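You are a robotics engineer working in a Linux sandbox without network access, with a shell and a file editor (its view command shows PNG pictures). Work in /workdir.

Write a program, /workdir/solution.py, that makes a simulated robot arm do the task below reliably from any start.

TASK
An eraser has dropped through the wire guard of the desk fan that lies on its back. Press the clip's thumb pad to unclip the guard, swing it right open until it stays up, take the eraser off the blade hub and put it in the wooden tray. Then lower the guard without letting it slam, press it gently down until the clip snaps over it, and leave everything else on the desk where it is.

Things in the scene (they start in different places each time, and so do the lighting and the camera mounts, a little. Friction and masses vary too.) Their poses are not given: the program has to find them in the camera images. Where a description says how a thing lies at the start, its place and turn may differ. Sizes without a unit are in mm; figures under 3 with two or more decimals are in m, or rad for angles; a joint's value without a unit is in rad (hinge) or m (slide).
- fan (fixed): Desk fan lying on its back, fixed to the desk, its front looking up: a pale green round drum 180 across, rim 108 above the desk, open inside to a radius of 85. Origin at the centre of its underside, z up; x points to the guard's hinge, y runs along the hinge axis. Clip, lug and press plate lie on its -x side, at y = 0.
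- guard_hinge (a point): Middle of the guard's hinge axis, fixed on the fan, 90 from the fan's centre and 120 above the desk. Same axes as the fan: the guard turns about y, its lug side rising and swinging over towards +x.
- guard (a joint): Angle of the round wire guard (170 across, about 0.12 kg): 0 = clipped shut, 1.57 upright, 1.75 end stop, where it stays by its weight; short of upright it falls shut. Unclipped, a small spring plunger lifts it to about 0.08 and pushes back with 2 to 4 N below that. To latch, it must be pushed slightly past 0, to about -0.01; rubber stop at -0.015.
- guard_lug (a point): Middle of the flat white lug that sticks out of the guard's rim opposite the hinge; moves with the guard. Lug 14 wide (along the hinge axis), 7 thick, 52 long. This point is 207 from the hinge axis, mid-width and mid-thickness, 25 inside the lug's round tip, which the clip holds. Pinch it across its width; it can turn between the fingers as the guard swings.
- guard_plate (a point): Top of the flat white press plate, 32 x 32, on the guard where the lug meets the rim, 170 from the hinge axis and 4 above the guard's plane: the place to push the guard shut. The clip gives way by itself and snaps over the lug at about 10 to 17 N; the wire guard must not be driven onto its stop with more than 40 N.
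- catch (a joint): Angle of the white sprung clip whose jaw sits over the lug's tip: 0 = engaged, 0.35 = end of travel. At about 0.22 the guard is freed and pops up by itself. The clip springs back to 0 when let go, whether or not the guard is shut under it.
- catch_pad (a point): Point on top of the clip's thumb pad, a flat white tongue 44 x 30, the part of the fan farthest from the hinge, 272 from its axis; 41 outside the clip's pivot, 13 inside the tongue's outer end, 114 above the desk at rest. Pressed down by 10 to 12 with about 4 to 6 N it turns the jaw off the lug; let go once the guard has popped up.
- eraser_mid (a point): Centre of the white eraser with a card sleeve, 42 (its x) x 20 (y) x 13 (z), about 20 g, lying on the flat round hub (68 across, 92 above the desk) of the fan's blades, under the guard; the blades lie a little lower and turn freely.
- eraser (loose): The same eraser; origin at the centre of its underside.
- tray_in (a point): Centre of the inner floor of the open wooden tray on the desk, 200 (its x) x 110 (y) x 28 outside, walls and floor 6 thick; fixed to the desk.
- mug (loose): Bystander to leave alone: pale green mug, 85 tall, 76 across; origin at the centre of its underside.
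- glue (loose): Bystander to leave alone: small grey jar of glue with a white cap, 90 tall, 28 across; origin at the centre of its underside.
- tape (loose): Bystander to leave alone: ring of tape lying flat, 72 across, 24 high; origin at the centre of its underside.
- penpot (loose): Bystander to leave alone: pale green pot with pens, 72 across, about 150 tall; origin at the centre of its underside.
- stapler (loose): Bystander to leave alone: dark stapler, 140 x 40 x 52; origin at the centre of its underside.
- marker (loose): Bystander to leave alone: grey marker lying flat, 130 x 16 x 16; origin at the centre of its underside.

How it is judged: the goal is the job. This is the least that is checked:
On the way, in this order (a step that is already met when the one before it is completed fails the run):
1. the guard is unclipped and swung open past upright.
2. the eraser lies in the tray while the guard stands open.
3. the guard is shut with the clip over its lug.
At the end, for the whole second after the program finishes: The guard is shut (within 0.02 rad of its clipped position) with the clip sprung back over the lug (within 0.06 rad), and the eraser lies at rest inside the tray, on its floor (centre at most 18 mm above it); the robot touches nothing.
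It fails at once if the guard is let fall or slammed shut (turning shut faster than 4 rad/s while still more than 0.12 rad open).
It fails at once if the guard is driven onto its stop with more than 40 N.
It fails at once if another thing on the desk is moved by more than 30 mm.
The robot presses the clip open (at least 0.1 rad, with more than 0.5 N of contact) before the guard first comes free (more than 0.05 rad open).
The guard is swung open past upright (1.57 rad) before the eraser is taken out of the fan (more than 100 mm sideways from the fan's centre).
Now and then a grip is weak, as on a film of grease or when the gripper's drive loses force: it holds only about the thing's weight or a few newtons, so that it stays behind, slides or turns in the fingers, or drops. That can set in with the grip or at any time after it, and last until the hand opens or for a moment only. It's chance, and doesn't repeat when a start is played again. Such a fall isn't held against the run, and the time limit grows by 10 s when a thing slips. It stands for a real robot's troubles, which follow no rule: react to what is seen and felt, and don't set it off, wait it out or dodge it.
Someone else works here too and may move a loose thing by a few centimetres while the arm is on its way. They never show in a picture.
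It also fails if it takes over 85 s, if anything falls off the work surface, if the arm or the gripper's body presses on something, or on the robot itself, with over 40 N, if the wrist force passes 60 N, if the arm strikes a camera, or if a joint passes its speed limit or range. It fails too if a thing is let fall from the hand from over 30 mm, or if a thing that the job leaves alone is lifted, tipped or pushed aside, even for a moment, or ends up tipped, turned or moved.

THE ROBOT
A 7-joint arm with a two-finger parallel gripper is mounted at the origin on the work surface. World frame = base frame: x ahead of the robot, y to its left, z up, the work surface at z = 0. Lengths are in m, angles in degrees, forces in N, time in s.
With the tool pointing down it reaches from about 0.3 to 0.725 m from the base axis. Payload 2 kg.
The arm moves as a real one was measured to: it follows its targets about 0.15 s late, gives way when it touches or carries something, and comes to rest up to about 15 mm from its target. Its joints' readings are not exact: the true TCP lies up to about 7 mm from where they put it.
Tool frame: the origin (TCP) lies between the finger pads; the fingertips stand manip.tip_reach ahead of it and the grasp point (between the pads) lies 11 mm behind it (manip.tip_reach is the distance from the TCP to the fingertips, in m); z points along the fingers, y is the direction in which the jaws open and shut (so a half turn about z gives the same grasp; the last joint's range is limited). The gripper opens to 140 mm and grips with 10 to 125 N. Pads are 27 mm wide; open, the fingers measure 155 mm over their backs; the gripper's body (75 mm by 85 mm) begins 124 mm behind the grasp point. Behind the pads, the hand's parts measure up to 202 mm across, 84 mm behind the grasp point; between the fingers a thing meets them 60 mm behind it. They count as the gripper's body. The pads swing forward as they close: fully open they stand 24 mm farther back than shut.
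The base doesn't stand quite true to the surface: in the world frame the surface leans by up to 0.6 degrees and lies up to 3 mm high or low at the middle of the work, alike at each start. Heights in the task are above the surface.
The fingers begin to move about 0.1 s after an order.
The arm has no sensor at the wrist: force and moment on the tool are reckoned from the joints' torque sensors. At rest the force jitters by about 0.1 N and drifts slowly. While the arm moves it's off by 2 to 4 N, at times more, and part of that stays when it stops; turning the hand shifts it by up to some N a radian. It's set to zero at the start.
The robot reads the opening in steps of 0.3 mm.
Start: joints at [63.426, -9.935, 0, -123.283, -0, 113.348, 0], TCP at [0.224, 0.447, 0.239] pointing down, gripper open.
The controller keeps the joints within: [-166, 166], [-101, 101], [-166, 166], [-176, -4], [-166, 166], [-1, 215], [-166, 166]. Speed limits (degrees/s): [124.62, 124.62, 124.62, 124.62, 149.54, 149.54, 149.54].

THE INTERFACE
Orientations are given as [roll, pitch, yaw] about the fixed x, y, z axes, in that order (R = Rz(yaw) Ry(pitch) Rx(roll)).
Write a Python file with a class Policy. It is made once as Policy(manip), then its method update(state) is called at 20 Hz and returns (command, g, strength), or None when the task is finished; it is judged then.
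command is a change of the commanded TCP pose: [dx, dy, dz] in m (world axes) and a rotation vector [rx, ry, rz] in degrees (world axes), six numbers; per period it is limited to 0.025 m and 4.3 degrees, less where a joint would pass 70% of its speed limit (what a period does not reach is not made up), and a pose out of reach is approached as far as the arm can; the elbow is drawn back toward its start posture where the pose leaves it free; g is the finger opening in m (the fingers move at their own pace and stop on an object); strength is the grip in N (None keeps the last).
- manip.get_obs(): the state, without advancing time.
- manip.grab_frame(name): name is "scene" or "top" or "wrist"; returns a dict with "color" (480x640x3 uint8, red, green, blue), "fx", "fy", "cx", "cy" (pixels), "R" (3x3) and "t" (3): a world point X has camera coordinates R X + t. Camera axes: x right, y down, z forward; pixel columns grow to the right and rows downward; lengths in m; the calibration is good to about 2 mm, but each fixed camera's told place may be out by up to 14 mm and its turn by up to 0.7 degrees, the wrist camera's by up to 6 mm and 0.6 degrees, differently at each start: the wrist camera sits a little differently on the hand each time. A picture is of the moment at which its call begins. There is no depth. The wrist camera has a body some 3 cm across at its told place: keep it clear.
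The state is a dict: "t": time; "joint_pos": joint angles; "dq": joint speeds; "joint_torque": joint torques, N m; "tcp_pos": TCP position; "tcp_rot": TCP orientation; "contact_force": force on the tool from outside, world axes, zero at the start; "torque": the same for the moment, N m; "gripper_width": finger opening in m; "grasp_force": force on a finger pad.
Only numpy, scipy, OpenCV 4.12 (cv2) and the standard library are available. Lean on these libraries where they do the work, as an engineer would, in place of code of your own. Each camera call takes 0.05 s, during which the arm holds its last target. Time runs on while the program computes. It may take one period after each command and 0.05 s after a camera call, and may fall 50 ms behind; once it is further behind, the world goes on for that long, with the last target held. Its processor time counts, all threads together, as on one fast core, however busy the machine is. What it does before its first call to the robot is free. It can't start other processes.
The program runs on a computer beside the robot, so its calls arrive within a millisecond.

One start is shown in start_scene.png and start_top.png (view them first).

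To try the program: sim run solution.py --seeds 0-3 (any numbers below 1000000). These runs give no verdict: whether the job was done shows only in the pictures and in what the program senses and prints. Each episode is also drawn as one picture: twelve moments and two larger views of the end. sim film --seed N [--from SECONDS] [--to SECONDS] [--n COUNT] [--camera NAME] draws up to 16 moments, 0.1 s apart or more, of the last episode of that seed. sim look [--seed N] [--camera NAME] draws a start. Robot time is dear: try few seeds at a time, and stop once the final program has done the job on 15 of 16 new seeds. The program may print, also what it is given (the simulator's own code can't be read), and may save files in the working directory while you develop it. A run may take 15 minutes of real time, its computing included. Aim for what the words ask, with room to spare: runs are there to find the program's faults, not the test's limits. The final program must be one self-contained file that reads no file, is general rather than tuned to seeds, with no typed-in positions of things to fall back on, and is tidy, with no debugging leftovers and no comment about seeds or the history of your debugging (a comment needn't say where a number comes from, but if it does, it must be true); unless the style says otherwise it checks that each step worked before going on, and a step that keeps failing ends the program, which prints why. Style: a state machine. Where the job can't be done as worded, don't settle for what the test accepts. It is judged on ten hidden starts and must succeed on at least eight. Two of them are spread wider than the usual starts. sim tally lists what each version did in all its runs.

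View /workdir/start_scene.png

View /workdir/start_top.png

```bash
cd /workdir; ls -la; sim --help; sim run --help; sim look --help; sim film --help; nproc; python3 -c "import cv2,scipy,numpy;print(cv2.__version__,scipy.__version__,numpy.__version__)"; pip list 2>/dev/null
```

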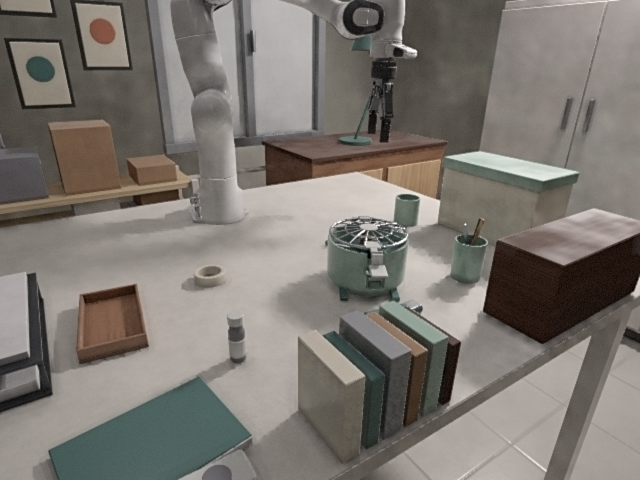

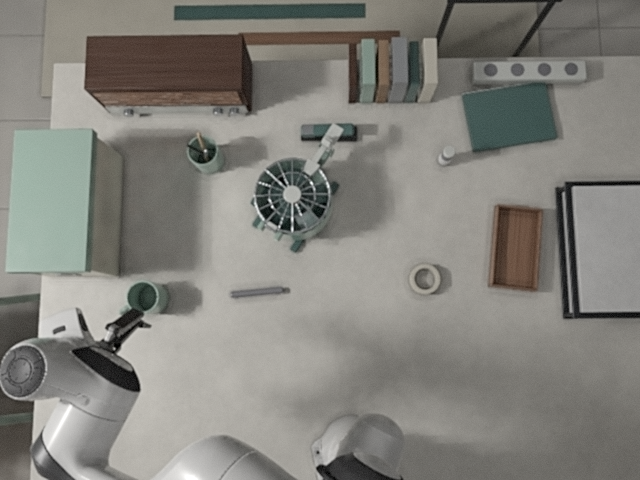

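```text
total 800
drwxr-xr-x  3 agent agent   4096 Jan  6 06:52 .
drwxr-xr-x 23 root  root    4096 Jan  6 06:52 ..
drwxr-xr-x  2 agent agent   4096 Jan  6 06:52 pics
-rw-r--r--  1 agent agent 399714 Jan  1  1970 start_scene.png
-rw-r--r--  1 agent agent 401892 Jan  1  1970 start_top.png
usage: sim [-h] {run,look,film,tally} ...

positional arguments:
  {run,look,film,tally}

options:
  -h, --help            show this help message and exit
usage: sim run [-h] [--seeds SEEDS] [--film] program

positional arguments:
  program

options:
  -h, --help     show this help message and exit
  --seeds SEEDS
  --film
usage: sim look [-h] [--seed SEED] [--camera CAMERA]

options:
  -h, --help       show this help message and exit
  --seed SEED
  --camera CAMERA
usage: sim film [-h] [--seed SEED] [--from START] [--to STOP] [--n N]
                [--camera CAMERA]

options:
  -h, --help       show this help message and exit
  --seed SEED
  --from START
  --to STOP
  --n N
  --camera CAMERA
4
4.12.0 1.16.1 2.3.5
```

```bash
cd /workdir; for s in 0 1 2 3 4 5 6 7 8 9 10 11; do sim look --seed $s --camera top; done; sim look --seed 0 --camera wrist; sim look --seed 0;  ls pics; sim tally
```

```text
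picture: /workdir/pics/look_1.png
picture: /workdir/pics/look_2.png
picture: /workdir/pics/look_3.png
picture: /workdir/pics/look_4.png
picture: /workdir/pics/look_5.png
picture: /workdir/pics/look_6.png
picture: /workdir/pics/look_7.png
picture: /workdir/pics/look_8.png
picture: /workdir/pics/look_9.png
picture: /workdir/pics/look_10.png
picture: /workdir/pics/look_11.png
picture: /workdir/pics/look_12.png
picture: /workdir/pics/look_13.png
picture: /workdir/pics/look_14.png
look_1.png
look_10.png
look_11.png
look_12.png
look_13.png
look_14.png
look_2.png
look_3.png
look_4.png
look_5.png
look_6.png
look_7.png
look_8.png
look_9.png
no runs yet
```

```bash
cd /workdir; python3 -c "
import cv2,numpy as np
ims=[cv2.imread(f'pics/look_{i}.png') for i in range(1,15)]
print([i.shape for i in ims])
cv2.imwrite('m1.png',np.vstack([np.hstack(ims[0:3]),np.hstack(ims[3:6])]))
cv2.imwrite('m2.png',np.vstack([np.hstack(ims[6:9]),np.hstack(ims[9:12])]))
"
```

View /workdir/m1.png

View /workdir/m2.png

View /workdir/pics/look_13.png

```text
[(480, 640, 3), (480, 640, 3), (480, 640, 3), (480, 640, 3), (480, 640, 3), (480, 640, 3), (480, 640, 3), (480, 640, 3), (480, 640, 3), (480, 640, 3), (480, 640, 3), (480, 640, 3), (480, 640, 3), (480, 640, 3)]
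```

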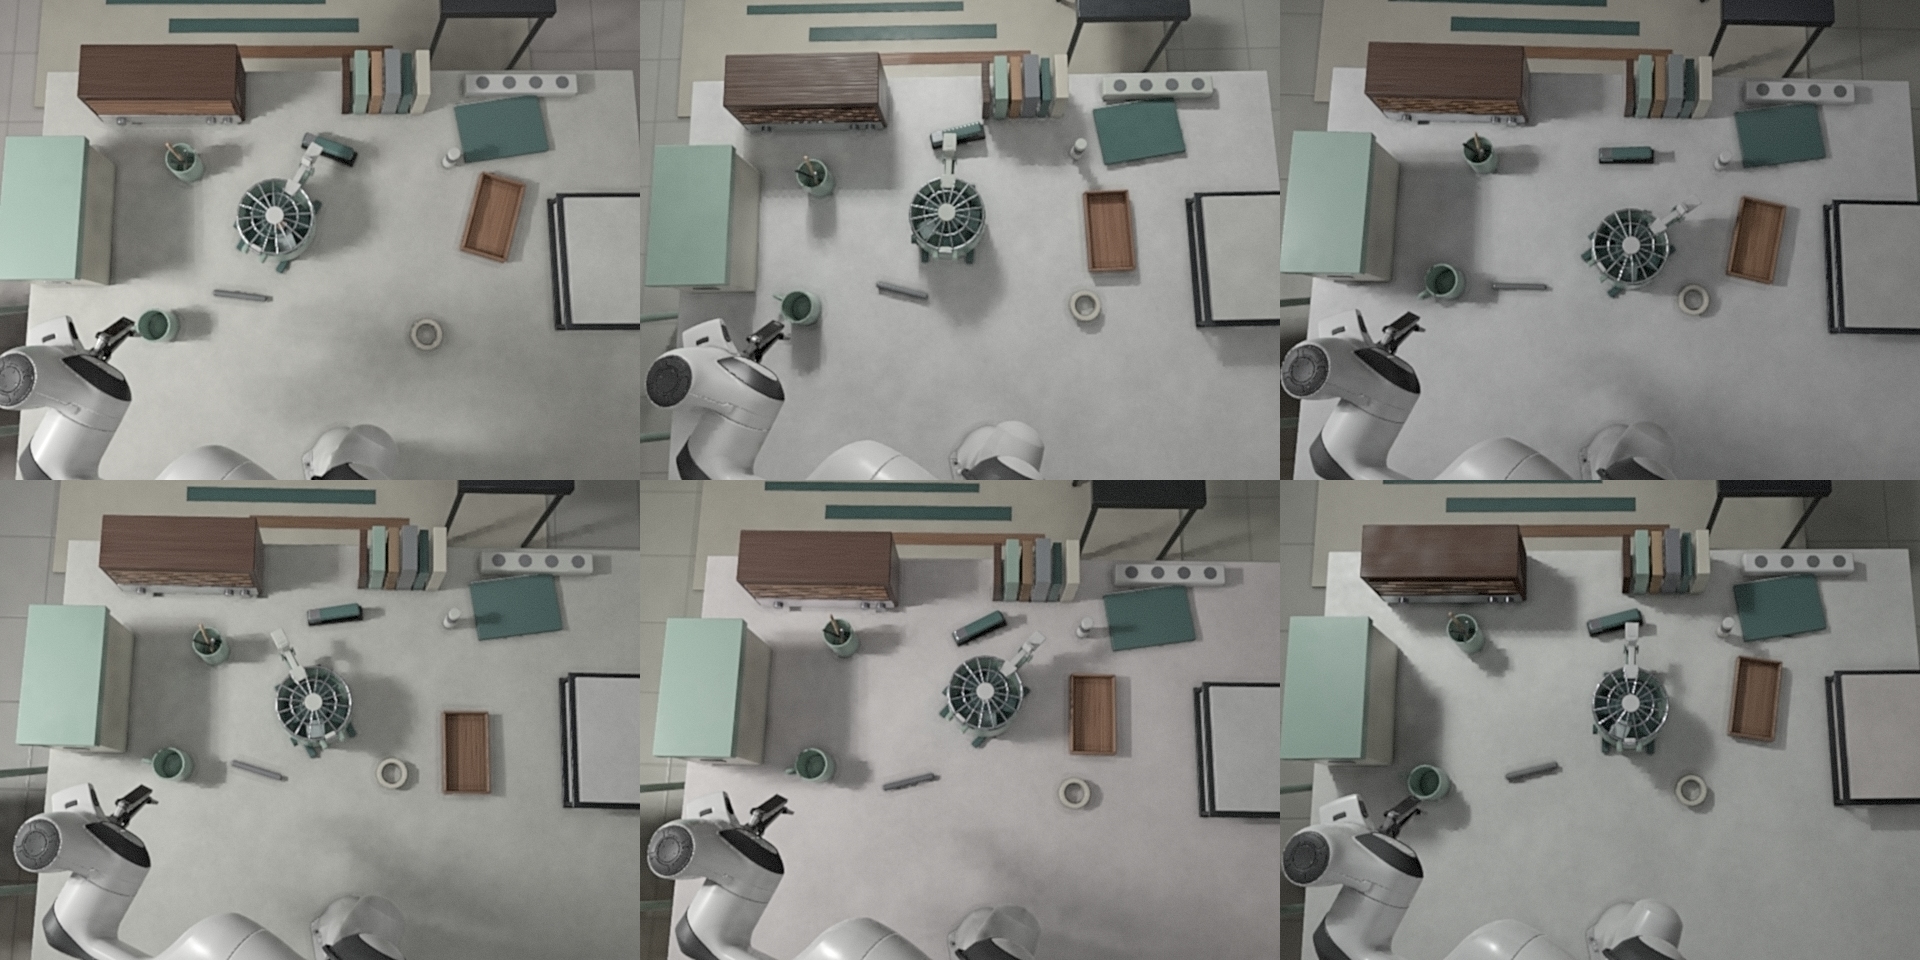

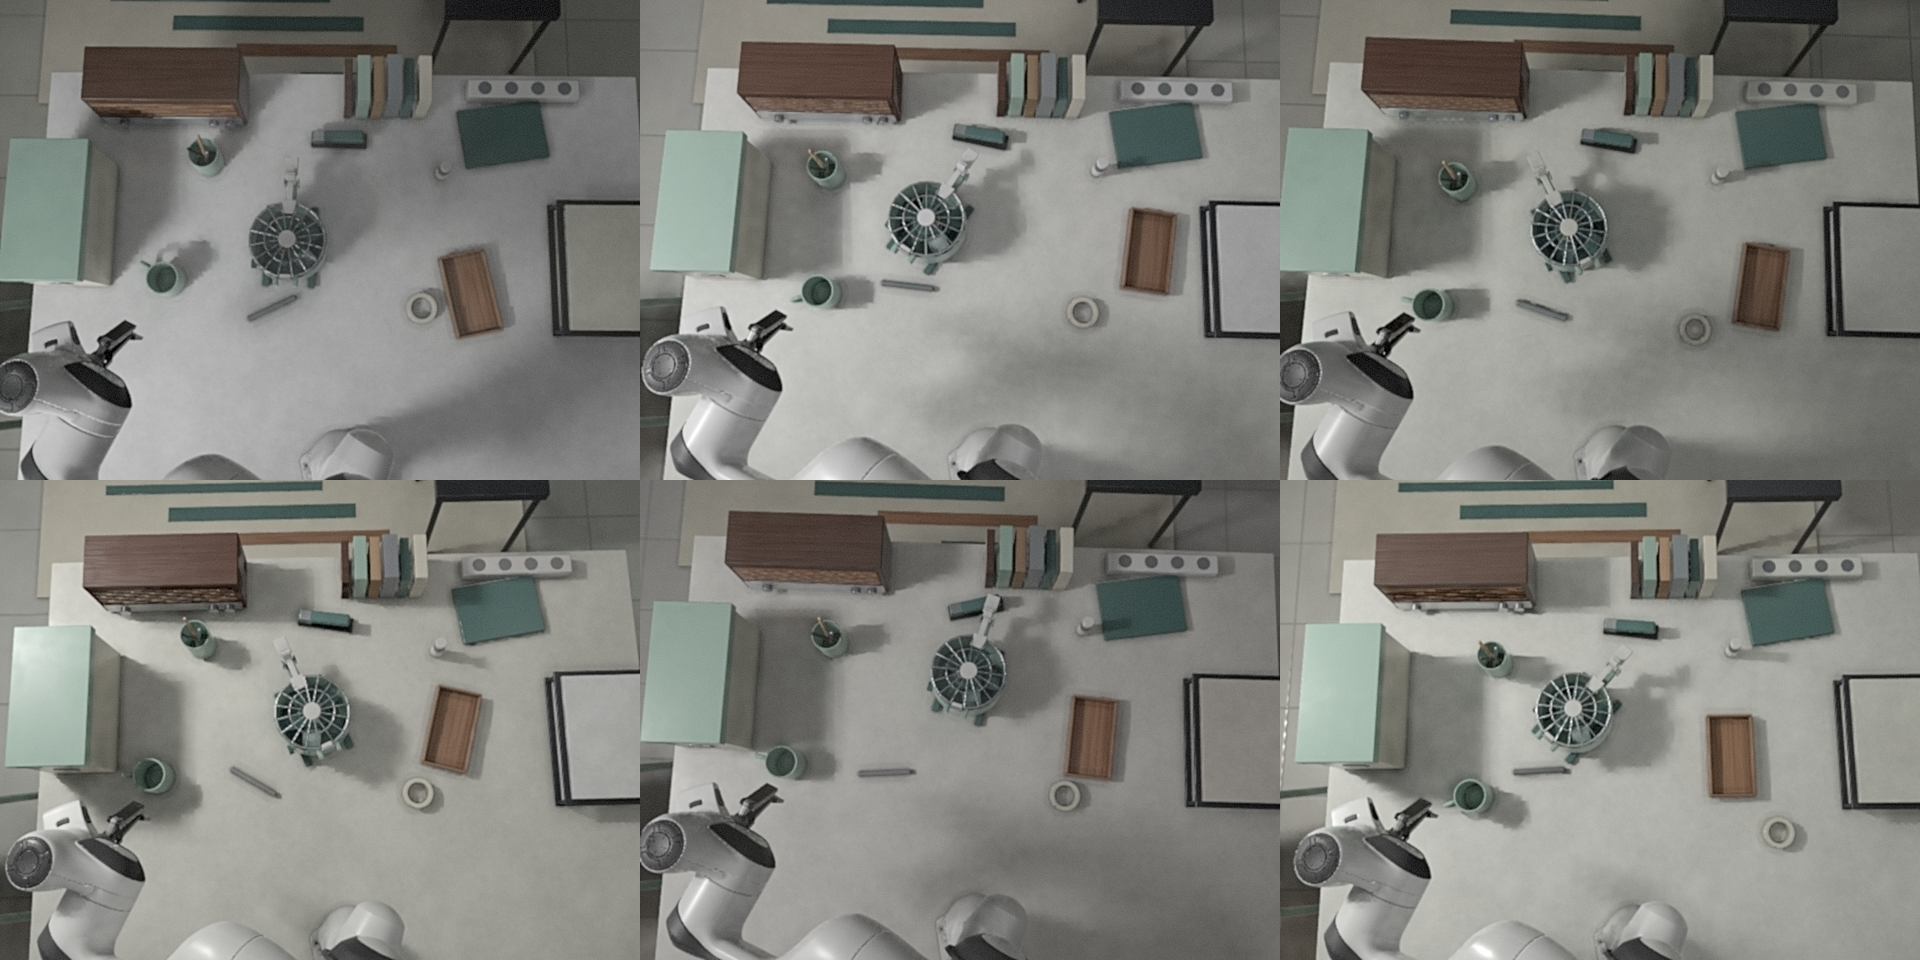

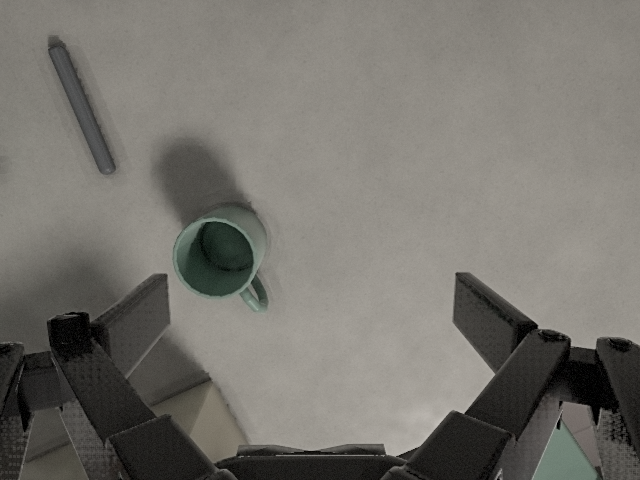

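```bash
cd /workdir; mkdir -p d; cat > probe0.py <<'E'
import numpy as np, pickle, time
class Policy:
    def __init__(s,m):
        s.m=m
    def update(s,st):
        d={n:s.m.grab_frame(n) for n in ('top','scene','wrist')}
        d['st']=st
        print(st, s.m.tip_reach, [a for a in dir(s.m) if a[0]!='_'])
        for n in ('top','scene','wrist'):
            f=d[n]; print(n,{k:v for k,v in f.items() if k!='color'}, -f['R'].T@f['t'])
        pickle.dump(d,open('d/start_%d.pkl'%(time.time()*1000),'wb'))
        return None
E
sim run probe0.py --seeds 0-1; ls d
```

```text
seed 0: ran (1.45 s)
  peaks (forces smoothed over 0.04 s; joint_speed as a share of its limit): {'wrist_N': 0.04, 'joint_speed': 0.0}
  printed:
    {'t': 0.0, 'joint_pos': array([ 6.34260953e+01, -9.71917355e+00,  6.38200100e-04, -1.23241263e+02,
           -1.54511407e-05,  1.13352168e+02,  6.20912955e-04]), 'dq': array([-0.08813373, -0.0335089 , -0.05609604,  0.00770628,  0.03419207,
            0.12358562,  0.01408749]), 'joint_torque': array([ -0.17018009, -26.2529133 ,  -0.33317672,  24.34667295,
             0.64070089,   2.64409212,  -0.06642061]), 'tcp_pos': array([0.22365769, 0.44715433, 0.23765595]), 'tcp_rot': array([1.79999876e+02, 1.69921422e-01, 6.34261092e+01]), 'contact_force': array([0., 0., 0.]), 'torque': array([-0.00288942, -0.00186898, -0.00434614]), 'grasp_force': 0.0, 'gripper_width': 0.139909} 0.008 ['IKError', 'get_obs', 'grab_frame', 'tip_reach']
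    top {'fx': 609.4510987969143, 'fy': 609.4510987969143, 'cx': 329.21552062455225, 'cy': 237.88278473970607, 'R': array([[-0.01298608, -0.9999124 ,  0.00255959],
           [-0.98758955,  0.01242527, -0.15656465],
           [ 0.15651913, -0.00456098, -0.9876644 ]]), 't': array([0.03775681, 0.51549008, 1.40745037])} [0.28929003 0.03776776 1.4706995 ]
    scene {'fx': 419.6978972480194, 'fy': 419.6978972480194, 'cx': 314.43479351721567, 'cy': 241.39386410984991, 'R': array([[ 5.77046438e-01,  8.16711331e-01, -1.02456498e-04],
           [ 3.19926100e-01, -2.26158834e-01, -9.20054059e-01],
           [-7.51441747e-01,  5.30881139e-01, -3.91791420e-01]]), 't': array([-0.32046048, -0.05319337,  1.3351639 ])} [ 1.20523642 -0.45911978  0.47413215]
    wrist {'fx': 421.78258021148423, 'fy': 421.78258021148423, 'cx': 315.34219463014, 'cy': 238.41478351981772, 'R': array([[-8.94554539e-01,  4.46958293e-01,  6.79605412e-04],
           [ 4.37775122e-01,  8.75866418e-01,  2.03004827e-01],
           [ 9.01394474e-02,  1.81896404e-01, -9.79177501e-01]]), 't': array([-0.00294777, -0.5160031 ,  0.35531944])} [0.19122808 0.38863599 0.45267392]
seed 1: ran (1.45 s)
  peaks (forces smoothed over 0.04 s; joint_speed as a share of its limit): {'wrist_N': 0.04, 'joint_speed': 0.0}
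  printed:
    {'t': 0.0, 'joint_pos': array([ 6.34264967e+01, -9.71880570e+00,  7.84295638e-05, -1.23241662e+02,
            9.79358956e-05,  1.13353230e+02, -1.72458755e-04]), 'dq': array([-0.07677689, -0.00466662,  0.09207589,  0.07489274,  0.04394085,
            0.0646348 ,  0.0363376 ]), 'joint_torque': array([ -0.16697911, -26.22909496,  -0.32172637,  24.37502603,
             0.66191797,   2.65324004,  -0.06679354]), 'tcp_pos': array([0.22365949, 0.44715658, 0.23765106]), 'tcp_rot': array([-1.79999923e+02,  1.69627120e-01,  6.34267076e+01]), 'contact_force': array([0., 0., 0.]), 'torque': array([ 0.00428882, -0.00981261,  0.00290316]), 'grasp_force': 0.0, 'gripper_width': 0.139909} 0.008 ['IKError', 'get_obs', 'grab_frame', 'tip_reach']
    top {'fx': 609.4510987969143, 'fy': 609.4510987969143, 'cx': 329.21552062455225, 'cy': 237.88278473970607, 'R': array([[-0.01968973, -0.99977316, -0.00812056],
           [-0.98625346,  0.02075499, -0.16393089],
           [ 0.16406225,  0.00478118, -0.9864384 ]]), 't': array([0.06860042, 0.50085941, 1.4221996 ])} [0.26199579 0.05138974 1.4855757 ]
    scene {'fx': 419.6978972480194, 'fy': 419.6978972480194, 'cx': 314.43479351721567, 'cy': 241.39386410984991, 'R': array([[ 0.59235255,  0.80565275,  0.00648868],
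           [ 0.29366453, -0.20840187, -0.93291468],
           [-0.75025302,  0.55451989, -0.36003901]]), 't': array([-0.33487732, -0.05597937,  1.32802701])} [ 1.21116087 -0.47828876  0.42809047]
    wrist {'fx': 421.78258021148423, 'fy': 421.78258021148423, 'cx': 315.34219463014, 'cy': 238.41478351981772, 'R': array([[-8.94554539e-01,  4.46958293e-01,  6.79605412e-04],
           [ 4.37775122e-01,  8.75866418e-01,  2.03004827e-01],
           [ 9.01394474e-02,  1.81896404e-01, -9.79177501e-01]]), 't': array([-0.00294159, -0.51600355,  0.35532373])} [0.19123342 0.38863284 0.45267822]
2 run
start_1799218434379.pkl
start_1799218434419.pkl
```

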